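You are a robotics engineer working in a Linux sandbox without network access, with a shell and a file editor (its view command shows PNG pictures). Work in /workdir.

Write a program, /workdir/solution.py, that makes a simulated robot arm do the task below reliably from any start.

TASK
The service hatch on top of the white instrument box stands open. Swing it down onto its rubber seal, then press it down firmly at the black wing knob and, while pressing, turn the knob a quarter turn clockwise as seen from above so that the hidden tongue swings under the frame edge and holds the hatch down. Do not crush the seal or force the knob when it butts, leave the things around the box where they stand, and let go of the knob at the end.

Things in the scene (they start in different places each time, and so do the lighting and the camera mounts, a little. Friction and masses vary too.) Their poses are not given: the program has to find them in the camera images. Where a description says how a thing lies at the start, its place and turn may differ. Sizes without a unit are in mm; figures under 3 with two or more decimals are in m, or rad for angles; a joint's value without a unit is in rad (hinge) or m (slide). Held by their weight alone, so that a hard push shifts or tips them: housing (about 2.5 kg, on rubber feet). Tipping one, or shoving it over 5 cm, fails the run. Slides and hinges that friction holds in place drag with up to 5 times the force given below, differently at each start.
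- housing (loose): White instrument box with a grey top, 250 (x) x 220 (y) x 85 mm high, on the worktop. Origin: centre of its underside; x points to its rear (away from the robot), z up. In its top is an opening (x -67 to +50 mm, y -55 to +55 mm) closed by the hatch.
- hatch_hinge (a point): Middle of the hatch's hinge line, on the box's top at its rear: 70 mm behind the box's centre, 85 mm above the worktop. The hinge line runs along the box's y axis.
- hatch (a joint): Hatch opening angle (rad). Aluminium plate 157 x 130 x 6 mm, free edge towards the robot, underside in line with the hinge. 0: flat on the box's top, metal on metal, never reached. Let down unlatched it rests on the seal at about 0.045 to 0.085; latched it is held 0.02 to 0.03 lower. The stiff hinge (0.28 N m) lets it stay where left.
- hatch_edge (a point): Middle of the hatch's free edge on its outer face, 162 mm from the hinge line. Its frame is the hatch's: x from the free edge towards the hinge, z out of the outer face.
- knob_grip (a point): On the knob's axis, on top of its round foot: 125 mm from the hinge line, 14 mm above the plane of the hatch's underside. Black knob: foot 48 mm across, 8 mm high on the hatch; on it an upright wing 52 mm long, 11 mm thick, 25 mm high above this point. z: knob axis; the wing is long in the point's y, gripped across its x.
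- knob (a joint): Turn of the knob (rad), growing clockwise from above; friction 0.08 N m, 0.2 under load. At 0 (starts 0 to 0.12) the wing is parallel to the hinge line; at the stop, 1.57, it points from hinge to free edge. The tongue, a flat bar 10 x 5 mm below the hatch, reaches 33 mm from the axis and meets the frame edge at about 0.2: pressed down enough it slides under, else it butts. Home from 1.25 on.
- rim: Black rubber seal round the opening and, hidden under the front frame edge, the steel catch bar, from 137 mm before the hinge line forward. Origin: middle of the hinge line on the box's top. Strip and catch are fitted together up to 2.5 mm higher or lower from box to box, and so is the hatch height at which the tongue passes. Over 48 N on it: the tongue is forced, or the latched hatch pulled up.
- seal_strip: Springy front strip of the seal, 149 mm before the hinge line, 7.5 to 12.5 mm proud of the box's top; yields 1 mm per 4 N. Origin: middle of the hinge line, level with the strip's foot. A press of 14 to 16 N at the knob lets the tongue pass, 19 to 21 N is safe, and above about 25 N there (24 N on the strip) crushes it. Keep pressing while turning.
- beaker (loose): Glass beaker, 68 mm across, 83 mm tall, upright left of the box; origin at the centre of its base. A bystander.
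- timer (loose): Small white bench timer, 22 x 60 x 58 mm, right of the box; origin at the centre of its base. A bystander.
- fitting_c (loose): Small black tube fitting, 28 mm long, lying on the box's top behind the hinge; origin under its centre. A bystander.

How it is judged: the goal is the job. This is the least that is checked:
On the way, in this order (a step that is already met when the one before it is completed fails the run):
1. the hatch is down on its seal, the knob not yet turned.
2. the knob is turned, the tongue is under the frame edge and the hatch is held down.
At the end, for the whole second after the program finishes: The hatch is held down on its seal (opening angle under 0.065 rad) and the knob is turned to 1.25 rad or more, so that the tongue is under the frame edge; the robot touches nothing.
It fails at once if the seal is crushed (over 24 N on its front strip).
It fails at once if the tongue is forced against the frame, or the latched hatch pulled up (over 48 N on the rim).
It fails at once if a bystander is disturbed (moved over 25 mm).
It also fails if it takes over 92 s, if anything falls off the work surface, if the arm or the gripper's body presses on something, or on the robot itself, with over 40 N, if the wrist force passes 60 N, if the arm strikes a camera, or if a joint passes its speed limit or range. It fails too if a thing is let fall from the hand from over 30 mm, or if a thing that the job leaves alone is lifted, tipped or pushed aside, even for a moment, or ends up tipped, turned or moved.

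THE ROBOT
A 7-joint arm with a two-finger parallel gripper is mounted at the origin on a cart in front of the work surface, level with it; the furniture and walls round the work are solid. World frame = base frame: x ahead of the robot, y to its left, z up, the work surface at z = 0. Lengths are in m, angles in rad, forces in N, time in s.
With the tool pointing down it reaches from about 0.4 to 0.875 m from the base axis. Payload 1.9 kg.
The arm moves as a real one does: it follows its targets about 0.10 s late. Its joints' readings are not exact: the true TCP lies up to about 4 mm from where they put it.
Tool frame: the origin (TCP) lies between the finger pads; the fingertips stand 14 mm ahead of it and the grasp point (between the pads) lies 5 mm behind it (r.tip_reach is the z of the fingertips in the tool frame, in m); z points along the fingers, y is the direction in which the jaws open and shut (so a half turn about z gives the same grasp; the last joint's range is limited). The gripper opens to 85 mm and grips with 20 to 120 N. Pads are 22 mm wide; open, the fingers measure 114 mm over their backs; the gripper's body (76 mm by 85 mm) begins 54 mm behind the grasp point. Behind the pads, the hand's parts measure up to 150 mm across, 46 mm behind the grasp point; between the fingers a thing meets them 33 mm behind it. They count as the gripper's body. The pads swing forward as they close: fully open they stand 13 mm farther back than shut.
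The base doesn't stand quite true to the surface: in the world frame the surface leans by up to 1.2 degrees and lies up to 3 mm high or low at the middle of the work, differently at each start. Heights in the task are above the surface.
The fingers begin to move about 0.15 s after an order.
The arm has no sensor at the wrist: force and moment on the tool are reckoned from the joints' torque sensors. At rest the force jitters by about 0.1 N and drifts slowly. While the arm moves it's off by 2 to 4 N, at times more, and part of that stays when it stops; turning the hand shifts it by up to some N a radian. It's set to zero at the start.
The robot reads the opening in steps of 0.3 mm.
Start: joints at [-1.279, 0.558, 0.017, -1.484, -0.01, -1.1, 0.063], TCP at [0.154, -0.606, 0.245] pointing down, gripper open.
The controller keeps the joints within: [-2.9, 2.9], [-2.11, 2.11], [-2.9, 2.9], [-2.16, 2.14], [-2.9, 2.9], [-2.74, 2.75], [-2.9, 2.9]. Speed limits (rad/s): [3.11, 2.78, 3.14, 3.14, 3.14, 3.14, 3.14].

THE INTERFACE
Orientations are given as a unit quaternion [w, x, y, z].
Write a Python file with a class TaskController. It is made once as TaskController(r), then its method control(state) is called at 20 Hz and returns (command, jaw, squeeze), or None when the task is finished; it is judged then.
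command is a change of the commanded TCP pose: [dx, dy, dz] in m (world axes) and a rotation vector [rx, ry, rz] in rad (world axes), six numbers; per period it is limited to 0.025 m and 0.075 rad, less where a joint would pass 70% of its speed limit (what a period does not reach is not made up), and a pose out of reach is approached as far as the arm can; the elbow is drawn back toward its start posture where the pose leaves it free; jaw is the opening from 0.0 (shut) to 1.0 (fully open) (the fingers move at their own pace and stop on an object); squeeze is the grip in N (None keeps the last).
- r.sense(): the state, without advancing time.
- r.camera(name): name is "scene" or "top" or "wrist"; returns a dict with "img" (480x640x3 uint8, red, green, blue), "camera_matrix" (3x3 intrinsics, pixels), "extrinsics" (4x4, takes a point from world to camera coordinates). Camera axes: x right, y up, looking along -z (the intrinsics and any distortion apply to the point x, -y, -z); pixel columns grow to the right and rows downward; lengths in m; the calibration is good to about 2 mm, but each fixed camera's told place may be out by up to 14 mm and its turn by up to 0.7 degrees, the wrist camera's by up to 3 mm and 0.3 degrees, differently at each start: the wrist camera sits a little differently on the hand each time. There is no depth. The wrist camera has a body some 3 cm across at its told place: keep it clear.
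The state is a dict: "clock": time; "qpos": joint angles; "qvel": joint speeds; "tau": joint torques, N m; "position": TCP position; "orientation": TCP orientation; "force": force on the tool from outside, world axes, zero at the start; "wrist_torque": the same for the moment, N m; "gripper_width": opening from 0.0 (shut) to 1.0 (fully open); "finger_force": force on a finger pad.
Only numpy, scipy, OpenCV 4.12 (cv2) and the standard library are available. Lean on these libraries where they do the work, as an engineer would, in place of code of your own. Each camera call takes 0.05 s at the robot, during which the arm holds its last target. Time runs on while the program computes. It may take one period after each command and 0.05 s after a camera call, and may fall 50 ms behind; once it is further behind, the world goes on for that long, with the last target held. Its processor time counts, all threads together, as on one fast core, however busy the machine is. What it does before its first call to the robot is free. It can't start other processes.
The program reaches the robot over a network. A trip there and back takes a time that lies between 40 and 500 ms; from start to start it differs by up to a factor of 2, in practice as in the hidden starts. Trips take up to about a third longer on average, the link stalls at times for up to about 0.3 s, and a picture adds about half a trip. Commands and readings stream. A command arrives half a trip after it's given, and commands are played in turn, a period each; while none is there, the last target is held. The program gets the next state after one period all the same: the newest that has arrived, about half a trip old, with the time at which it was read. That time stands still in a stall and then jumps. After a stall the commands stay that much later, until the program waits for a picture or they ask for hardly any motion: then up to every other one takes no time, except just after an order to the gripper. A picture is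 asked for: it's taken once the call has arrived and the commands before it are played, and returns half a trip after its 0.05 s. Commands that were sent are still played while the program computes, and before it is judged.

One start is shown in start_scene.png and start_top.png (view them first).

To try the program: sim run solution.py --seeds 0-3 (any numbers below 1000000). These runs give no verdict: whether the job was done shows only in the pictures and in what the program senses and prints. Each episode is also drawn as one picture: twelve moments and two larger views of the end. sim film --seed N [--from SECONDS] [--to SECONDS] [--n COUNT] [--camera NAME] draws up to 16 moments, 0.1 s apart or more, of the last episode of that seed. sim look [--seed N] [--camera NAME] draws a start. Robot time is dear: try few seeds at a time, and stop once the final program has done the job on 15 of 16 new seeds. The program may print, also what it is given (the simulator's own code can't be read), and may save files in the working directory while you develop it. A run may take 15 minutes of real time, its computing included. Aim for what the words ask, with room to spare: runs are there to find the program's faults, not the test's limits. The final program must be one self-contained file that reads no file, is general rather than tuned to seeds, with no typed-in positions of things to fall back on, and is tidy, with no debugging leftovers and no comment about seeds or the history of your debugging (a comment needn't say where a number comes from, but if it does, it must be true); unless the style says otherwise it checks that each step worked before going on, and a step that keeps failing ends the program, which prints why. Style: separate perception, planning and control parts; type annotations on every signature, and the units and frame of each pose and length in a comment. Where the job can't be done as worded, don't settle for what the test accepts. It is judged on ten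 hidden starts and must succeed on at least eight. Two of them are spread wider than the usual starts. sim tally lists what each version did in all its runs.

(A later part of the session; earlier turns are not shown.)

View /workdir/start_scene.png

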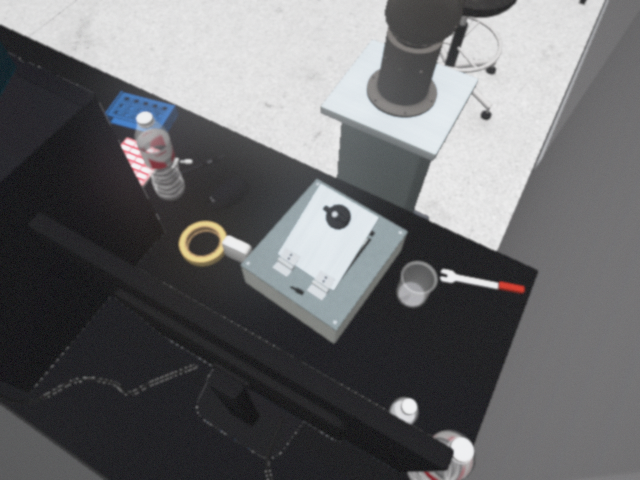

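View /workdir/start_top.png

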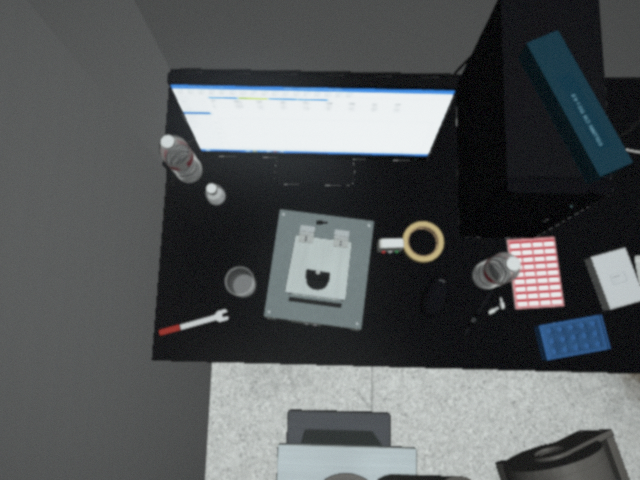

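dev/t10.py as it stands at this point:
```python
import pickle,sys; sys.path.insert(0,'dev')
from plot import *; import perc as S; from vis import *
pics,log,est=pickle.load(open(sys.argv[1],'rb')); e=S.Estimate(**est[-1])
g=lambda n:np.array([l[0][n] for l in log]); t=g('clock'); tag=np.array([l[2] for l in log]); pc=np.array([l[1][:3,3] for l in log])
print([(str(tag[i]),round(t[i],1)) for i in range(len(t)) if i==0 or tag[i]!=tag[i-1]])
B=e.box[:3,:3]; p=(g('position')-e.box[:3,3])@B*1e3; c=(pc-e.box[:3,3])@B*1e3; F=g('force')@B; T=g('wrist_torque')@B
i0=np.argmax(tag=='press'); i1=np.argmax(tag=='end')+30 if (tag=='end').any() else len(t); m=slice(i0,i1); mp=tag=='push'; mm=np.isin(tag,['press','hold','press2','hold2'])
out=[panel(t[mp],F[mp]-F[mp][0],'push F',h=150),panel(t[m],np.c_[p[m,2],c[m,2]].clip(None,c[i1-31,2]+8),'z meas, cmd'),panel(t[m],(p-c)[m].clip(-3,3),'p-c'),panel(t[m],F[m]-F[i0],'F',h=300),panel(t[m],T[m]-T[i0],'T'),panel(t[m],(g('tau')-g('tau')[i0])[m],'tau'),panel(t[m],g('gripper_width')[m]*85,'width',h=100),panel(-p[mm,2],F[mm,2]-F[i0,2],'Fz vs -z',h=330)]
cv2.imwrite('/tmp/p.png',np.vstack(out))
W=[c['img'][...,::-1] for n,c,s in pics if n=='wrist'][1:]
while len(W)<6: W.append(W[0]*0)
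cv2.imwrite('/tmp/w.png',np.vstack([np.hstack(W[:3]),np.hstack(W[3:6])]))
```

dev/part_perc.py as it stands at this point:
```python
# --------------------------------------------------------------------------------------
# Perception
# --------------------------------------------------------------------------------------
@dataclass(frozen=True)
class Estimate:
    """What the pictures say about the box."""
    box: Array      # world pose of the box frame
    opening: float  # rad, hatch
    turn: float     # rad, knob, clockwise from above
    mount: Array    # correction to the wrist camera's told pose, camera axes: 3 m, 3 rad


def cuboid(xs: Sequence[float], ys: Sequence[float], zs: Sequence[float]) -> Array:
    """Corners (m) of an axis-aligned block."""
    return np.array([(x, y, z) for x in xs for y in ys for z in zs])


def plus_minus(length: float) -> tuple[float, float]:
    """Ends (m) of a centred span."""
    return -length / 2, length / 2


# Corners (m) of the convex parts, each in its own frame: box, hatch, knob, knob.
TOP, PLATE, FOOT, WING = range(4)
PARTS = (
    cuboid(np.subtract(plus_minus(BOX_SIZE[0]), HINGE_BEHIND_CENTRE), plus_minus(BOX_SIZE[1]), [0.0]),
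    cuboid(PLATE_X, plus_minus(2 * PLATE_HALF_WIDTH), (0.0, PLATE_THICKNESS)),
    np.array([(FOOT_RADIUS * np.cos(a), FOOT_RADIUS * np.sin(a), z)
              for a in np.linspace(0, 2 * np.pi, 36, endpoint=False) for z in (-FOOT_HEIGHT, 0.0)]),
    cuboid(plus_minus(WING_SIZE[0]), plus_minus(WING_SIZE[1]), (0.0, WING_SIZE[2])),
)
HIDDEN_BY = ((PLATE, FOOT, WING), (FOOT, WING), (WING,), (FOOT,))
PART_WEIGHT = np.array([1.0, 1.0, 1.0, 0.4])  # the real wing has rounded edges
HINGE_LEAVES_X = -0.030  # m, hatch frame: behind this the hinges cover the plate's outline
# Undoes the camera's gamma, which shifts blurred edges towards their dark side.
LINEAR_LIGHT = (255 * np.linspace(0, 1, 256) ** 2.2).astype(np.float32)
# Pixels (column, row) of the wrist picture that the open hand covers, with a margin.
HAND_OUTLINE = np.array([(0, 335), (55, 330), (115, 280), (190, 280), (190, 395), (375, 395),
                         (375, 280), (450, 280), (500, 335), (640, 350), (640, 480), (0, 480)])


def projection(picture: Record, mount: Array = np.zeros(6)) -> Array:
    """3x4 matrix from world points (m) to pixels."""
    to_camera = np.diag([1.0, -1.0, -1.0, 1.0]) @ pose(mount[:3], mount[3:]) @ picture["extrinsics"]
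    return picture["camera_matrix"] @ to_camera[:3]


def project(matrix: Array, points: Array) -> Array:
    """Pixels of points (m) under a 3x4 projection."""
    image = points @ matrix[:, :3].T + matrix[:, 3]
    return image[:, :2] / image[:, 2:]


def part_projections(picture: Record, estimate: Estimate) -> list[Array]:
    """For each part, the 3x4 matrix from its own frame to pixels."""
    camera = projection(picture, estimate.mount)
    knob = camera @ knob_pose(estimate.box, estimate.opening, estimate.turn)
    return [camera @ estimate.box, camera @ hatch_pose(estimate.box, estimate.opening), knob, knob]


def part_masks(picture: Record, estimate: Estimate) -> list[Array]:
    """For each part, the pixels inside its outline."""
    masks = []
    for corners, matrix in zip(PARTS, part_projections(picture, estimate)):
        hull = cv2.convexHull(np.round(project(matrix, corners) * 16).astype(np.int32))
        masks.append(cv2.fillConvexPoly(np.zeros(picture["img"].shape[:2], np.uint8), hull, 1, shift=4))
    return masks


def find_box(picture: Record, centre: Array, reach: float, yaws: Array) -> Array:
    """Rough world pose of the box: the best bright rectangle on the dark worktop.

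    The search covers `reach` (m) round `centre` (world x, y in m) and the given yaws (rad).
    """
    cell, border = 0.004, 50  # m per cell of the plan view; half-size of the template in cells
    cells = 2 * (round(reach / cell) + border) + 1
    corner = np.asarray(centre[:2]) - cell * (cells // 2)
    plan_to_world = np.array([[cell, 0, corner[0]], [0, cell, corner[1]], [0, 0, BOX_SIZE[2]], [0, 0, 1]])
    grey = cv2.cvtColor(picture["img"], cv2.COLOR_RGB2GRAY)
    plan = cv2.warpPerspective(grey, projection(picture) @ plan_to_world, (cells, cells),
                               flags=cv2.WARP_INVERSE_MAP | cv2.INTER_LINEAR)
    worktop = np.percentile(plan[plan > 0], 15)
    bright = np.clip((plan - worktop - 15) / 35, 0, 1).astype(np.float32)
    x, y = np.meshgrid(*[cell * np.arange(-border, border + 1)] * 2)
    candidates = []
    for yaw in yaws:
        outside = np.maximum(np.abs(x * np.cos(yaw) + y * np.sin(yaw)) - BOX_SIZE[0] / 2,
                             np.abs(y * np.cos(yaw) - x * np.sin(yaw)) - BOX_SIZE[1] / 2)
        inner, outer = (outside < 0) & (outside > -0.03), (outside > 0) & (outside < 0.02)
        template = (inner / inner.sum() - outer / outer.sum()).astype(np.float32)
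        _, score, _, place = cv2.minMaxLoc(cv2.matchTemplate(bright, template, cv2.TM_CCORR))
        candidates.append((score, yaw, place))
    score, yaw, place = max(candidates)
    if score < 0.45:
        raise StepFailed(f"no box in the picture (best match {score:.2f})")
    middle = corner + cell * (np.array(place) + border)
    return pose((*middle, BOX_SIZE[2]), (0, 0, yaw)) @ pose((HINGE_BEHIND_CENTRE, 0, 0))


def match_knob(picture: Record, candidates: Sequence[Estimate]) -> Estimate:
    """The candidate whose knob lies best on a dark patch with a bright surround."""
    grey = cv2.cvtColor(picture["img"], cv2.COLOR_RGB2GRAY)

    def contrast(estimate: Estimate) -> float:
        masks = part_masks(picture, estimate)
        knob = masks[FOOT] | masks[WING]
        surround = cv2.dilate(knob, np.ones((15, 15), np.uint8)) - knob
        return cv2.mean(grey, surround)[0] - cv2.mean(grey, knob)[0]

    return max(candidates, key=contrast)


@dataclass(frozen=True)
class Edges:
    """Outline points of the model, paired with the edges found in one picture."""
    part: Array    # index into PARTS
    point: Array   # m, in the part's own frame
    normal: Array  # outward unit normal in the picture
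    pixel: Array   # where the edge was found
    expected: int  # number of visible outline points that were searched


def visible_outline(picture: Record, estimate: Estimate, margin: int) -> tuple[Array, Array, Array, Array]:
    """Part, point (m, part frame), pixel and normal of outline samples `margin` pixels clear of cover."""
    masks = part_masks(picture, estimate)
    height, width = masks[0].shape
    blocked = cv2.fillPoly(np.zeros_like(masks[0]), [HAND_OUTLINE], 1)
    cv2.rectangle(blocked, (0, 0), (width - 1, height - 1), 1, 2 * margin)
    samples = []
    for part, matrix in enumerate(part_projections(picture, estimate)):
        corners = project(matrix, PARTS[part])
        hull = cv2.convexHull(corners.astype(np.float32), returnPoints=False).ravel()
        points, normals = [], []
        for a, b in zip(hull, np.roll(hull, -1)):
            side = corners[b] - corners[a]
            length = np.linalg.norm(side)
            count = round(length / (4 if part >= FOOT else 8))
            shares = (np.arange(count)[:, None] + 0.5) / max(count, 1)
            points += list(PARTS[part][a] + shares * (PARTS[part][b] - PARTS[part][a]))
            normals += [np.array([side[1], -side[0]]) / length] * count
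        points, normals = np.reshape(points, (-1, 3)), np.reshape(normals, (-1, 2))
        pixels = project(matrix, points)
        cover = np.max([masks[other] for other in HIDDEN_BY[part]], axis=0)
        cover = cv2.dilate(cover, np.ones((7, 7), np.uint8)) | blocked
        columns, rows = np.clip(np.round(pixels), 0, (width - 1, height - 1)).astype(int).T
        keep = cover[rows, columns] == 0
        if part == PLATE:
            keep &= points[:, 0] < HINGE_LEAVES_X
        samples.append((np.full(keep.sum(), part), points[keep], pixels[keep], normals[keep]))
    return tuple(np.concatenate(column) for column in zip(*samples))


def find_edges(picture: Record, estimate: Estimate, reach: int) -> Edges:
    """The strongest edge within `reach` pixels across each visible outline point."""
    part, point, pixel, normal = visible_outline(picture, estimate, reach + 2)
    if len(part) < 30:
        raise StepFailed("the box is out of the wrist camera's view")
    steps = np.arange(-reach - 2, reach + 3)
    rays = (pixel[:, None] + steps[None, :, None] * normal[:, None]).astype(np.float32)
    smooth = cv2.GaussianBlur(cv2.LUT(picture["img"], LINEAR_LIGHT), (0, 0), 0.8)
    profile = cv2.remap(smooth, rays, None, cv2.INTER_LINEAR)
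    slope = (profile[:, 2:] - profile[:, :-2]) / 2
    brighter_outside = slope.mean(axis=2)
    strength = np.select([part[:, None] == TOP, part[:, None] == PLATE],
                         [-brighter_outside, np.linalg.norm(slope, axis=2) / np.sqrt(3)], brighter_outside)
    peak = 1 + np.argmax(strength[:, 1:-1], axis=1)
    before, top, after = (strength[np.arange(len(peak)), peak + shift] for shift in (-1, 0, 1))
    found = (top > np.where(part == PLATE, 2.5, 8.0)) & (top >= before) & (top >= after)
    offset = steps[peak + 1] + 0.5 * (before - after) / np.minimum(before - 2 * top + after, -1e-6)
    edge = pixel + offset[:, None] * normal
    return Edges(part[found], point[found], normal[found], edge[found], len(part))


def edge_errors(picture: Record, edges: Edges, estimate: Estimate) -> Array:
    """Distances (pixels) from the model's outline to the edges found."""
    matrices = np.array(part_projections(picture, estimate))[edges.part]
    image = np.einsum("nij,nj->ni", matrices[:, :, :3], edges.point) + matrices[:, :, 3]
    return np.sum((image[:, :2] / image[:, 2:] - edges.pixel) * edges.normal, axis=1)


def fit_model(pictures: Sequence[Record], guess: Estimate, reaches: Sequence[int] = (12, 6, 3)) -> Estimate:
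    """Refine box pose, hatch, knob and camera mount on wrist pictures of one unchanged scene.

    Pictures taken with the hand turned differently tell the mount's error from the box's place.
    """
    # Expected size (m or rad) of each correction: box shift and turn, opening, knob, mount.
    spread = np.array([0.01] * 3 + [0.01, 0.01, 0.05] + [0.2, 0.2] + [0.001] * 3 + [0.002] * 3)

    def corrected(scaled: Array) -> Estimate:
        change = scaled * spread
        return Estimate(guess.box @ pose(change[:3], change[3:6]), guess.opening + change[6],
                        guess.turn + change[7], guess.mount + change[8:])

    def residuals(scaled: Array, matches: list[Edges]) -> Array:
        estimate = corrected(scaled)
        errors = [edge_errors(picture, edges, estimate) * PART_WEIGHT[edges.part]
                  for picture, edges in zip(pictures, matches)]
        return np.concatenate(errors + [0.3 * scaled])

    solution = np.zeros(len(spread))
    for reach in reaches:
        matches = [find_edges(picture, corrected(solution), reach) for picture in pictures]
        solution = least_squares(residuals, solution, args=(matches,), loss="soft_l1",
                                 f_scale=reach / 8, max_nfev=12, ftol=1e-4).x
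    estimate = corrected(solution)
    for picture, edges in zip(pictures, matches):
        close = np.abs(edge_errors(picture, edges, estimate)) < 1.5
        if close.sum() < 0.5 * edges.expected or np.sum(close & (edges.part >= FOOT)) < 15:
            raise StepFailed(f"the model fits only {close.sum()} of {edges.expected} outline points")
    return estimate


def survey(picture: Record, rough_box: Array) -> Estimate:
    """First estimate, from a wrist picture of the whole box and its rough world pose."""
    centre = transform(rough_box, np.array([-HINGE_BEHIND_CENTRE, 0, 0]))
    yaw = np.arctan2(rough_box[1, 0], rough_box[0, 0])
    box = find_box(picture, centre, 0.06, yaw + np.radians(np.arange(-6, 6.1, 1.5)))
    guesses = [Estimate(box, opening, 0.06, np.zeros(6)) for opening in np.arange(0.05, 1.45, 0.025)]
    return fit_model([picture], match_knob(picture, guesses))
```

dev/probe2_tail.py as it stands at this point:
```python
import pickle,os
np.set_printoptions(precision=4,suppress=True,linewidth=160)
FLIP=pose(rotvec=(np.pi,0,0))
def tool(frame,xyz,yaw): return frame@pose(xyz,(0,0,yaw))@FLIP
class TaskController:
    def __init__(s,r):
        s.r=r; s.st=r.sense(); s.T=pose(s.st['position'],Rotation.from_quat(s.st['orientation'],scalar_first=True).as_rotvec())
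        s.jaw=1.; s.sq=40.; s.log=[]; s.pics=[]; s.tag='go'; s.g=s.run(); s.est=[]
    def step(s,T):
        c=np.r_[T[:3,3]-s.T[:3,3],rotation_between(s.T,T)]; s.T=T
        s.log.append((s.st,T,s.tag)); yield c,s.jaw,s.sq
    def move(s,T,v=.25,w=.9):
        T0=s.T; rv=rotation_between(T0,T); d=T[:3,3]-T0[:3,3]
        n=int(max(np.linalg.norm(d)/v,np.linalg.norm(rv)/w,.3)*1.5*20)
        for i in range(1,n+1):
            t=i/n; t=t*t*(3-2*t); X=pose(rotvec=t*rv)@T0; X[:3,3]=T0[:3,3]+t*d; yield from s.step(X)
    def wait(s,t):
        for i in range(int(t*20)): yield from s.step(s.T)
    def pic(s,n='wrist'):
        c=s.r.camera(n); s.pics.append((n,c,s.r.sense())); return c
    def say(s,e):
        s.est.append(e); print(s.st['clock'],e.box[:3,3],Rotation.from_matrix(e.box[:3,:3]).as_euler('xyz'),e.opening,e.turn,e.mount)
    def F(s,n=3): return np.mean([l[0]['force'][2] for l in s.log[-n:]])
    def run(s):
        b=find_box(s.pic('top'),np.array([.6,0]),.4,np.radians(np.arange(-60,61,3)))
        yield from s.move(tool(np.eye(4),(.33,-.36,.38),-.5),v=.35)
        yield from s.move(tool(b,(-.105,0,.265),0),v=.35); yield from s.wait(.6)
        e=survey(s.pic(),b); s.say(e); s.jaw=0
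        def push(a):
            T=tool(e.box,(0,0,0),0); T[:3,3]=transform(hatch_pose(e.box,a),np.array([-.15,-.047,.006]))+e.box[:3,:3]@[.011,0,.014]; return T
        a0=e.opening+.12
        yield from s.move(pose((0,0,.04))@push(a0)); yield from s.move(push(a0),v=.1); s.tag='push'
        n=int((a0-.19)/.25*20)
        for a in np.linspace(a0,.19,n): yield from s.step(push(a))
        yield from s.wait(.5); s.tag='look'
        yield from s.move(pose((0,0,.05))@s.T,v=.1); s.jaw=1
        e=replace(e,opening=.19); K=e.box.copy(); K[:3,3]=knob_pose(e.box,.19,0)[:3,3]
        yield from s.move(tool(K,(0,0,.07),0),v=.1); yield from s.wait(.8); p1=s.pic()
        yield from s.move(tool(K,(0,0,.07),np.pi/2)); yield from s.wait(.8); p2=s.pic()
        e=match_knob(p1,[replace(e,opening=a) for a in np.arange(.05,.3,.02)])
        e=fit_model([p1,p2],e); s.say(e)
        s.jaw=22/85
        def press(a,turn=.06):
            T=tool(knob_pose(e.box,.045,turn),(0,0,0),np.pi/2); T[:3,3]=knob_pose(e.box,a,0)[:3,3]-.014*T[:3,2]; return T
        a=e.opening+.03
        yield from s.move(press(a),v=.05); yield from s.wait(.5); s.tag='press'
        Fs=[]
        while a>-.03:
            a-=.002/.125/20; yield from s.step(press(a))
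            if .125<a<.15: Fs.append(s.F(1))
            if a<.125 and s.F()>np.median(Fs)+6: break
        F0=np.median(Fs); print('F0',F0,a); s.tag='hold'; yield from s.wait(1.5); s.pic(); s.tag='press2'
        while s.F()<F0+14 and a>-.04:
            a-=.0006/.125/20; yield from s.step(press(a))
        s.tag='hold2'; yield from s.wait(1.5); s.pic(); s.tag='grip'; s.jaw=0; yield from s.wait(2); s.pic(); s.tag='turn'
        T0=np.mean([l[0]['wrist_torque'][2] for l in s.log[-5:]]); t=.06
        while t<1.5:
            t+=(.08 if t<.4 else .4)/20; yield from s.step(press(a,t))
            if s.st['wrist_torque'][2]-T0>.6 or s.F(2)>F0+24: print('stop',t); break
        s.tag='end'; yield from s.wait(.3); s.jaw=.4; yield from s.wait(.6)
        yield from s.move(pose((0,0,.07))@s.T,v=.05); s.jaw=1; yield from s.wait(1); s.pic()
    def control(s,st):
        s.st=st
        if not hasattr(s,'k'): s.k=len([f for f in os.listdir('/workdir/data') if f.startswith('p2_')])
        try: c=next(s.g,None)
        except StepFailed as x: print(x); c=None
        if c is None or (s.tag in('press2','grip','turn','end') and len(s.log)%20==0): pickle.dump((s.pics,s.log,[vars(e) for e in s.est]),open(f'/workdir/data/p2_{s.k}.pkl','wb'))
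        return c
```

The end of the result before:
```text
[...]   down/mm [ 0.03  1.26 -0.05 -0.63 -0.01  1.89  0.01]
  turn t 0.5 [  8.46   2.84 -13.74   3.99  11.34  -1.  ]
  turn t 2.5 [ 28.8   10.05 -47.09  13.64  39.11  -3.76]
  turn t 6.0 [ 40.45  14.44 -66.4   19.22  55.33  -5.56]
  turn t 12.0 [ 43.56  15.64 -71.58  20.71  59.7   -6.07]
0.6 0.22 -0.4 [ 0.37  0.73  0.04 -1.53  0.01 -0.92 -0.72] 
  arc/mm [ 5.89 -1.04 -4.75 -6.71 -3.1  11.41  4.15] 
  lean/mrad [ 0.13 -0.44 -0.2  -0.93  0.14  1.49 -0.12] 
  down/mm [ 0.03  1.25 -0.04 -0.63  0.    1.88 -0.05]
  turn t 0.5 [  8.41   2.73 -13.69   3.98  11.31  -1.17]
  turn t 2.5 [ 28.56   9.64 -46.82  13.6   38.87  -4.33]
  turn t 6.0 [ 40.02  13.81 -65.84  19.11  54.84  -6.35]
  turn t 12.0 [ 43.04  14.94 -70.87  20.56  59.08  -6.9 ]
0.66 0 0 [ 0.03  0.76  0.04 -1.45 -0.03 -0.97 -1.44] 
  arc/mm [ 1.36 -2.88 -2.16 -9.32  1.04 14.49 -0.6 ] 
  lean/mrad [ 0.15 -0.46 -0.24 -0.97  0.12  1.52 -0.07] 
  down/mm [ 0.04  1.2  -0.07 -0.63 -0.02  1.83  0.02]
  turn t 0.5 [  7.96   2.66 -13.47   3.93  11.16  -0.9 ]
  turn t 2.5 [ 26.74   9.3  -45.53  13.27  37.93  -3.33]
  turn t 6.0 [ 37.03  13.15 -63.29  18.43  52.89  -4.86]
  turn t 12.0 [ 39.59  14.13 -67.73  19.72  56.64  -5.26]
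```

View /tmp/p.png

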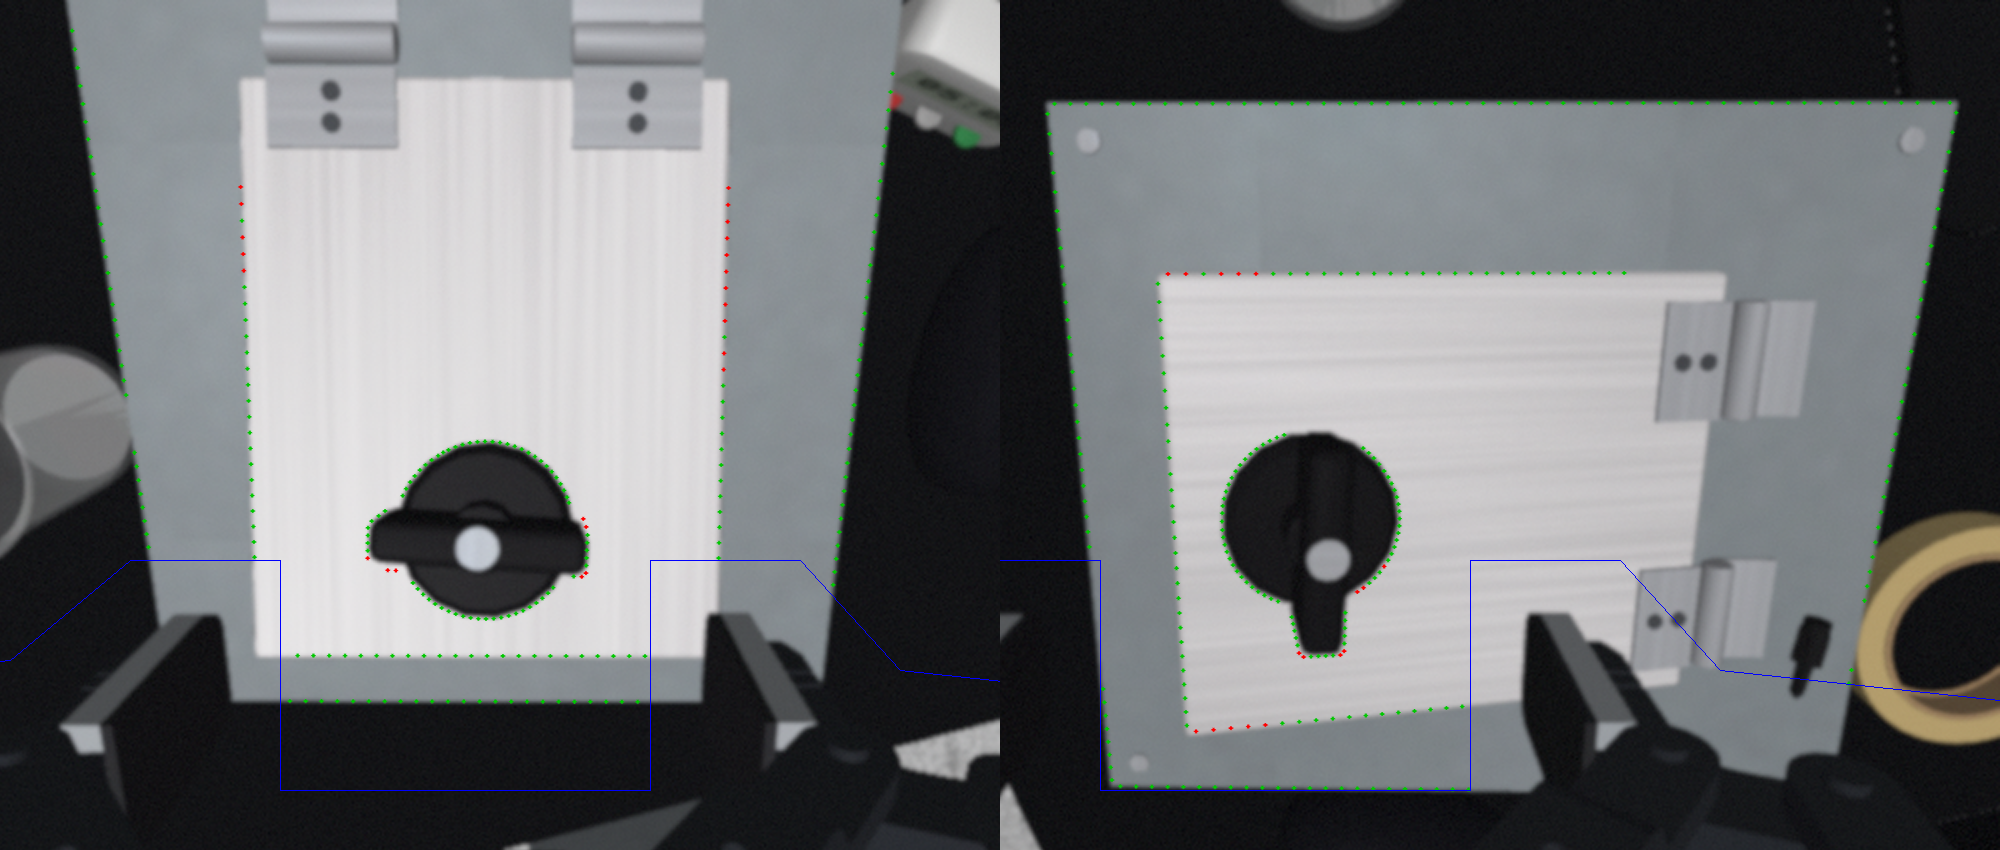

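```bash
cd /workdir; python3 - <<'E'
s=open('dev/part_perc.py').read()
s=s.replace('''    cuboid(PLATE_X, plus_minus(2 * PLATE_HALF_WIDTH), (0.0, PLATE_THICKNESS)),''','''    cuboid(np.add(PLATE_X, (PLATE_INSET, -PLATE_INSET)), plus_minus(2 * (PLATE_HALF_WIDTH - PLATE_INSET)),
           (0.0, PLATE_THICKNESS)),''')
s=s.replace('''# Corners (m) of the convex''','''PLATE_INSET = 0.0009  # m by which the plate's outline in the pictures lies inside its size
# Corners (m) of the convex''')
open('dev/part_perc.py','w').write(s)
s=open('dev/probe2_tail.py').read()
a=s.index("        s.jaw=22/85"); b=s.index("    def control")
s=s[:a]+'''        s.jaw=26/85; H=.019
        def press(d,turn=.05):
            T=tool(knob_pose(e.box,.04+3*(d-(e.opening-.04)*.125),turn),(0,0,0),np.pi/2)
            T[:3,3]=transform(knob_pose(e.box,e.opening-d/.125,0),np.array([0,0,H]))-.008*T[:3,2]; return T
        yield from s.move(press(0),v=.05); yield from s.wait(.8); s.tag='press'
        for w in np.linspace(26,8,16): s.jaw=w/85; yield from s.step(s.T)
        s.jaw=0; yield from s.wait(.6)
        Fs=[]; d=0
        while d<.025:
            d+=.002/20; yield from s.step(press(d)); a=e.opening-d/.125
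            if a>.10: Fs.append(s.F(1))
            elif s.F()>np.median(Fs[-20:])+6: break
        F0=np.median(Fs[-20:]); print('F0',F0,a); s.tag='hold'; yield from s.wait(1.2); s.pic(); s.tag='press2'
        for k in range(3):
            n=int((F0+18-s.F(5))/5.7e3*.9/.0001); print(n,s.F(5)-F0)
            for i in range(n): d+=.0001; yield from s.step(press(d))
            if n>0: yield from s.wait(1.2)
        s.tag='hold2'; yield from s.wait(1.); s.pic(); s.tag='turn'
        T0=np.mean([l[0]['wrist_torque'][2] for l in s.log[-5:]]); t=.05
        while t<1.55:
            t+=np.interp(t,[.3,.7],[.1,.35])/20; yield from s.step(press(d,t))
            if (t<.5 and s.st['wrist_torque'][2]-T0>.7) or s.F(2)>F0+24: print('stop',t); break
        s.tag='end'; s.jaw=.4; yield from s.wait(.6)
        yield from s.move(pose((0,0,.06))@s.T,v=.05); s.jaw=1; yield from s.wait(1); p=s.pic()
        e=match_knob(p,[replace(e,opening=.04,turn=a) for a in np.arange(0,1.65,.1)]); s.say(fit_model([p],e)); s.est.pop()
'''+s[b:]
s=s.replace("int((a0-.19)/.25*20)","int((a0-.14)/.25*20)").replace("np.linspace(a0,.19,n)","np.linspace(a0,.14,n)").replace("opening=.19","opening=.14").replace("e.box,.19,0","e.box,.14,0")
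open('dev/probe3_tail.py','w').write(s)
E
cat dev/part_head.py dev/part_perc.py > dev/perc.py; cat dev/perc.py dev/probe3_tail.py > dev/probe3.py; sim run dev/probe3.py --seeds 3; python3 dev/t10.py data/p2_1.pkl
```

View /tmp/p.png

View /tmp/w.png

```text
seed 3: ran (42.92 s, 0.27 s of it while the program computed)
  peaks (forces smoothed over 0.04 s; joint_speed as a share of its limit): {'wrist_N': 21.76, 'joint_speed': 0.26}
  printed:
    3.7167 [0.5666 0.0221 0.0848] [ 0.0012 -0.0179  0.2915] 0.4367323996328494 0.24535249447292765 [ 0.     -0.     -0.      0.0004  0.      0.    ]
    13.525 [0.5669 0.0217 0.085 ] [ 0.0015 -0.0198  0.291 ] 0.14650318052448685 0.04554575792317769 [ 0.0007  0.0014  0.0003 -0.0015  0.0011  0.0004]
    F0 0.9032807289773908 0.054503180524486966
    22 3.8969185650666267
    2 16.60591810557107
    4 15.191172384294832
    41.2 [0.567  0.0221 0.0851] [ 0.0021 -0.0199  0.2912] 0.03525208960177159 1.5401499217338368 [ 0.0007  0.0014  0.0003 -0.0015  0.0011  0.0004]
seed 3 drawn, picture: /workdir/pics/film_5_3.png
1 run
[('go', np.float64(0.0)), ('push', np.float64(5.5)), ('look', np.float64(7.6)), ('press', np.float64(16.0)), ('hold', np.float64(23.1)), ('press2', np.float64(24.3)), ('hold2', np.float64(29.6)), ('turn', np.float64(30.6)), ('end', np.float64(37.8))]
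```

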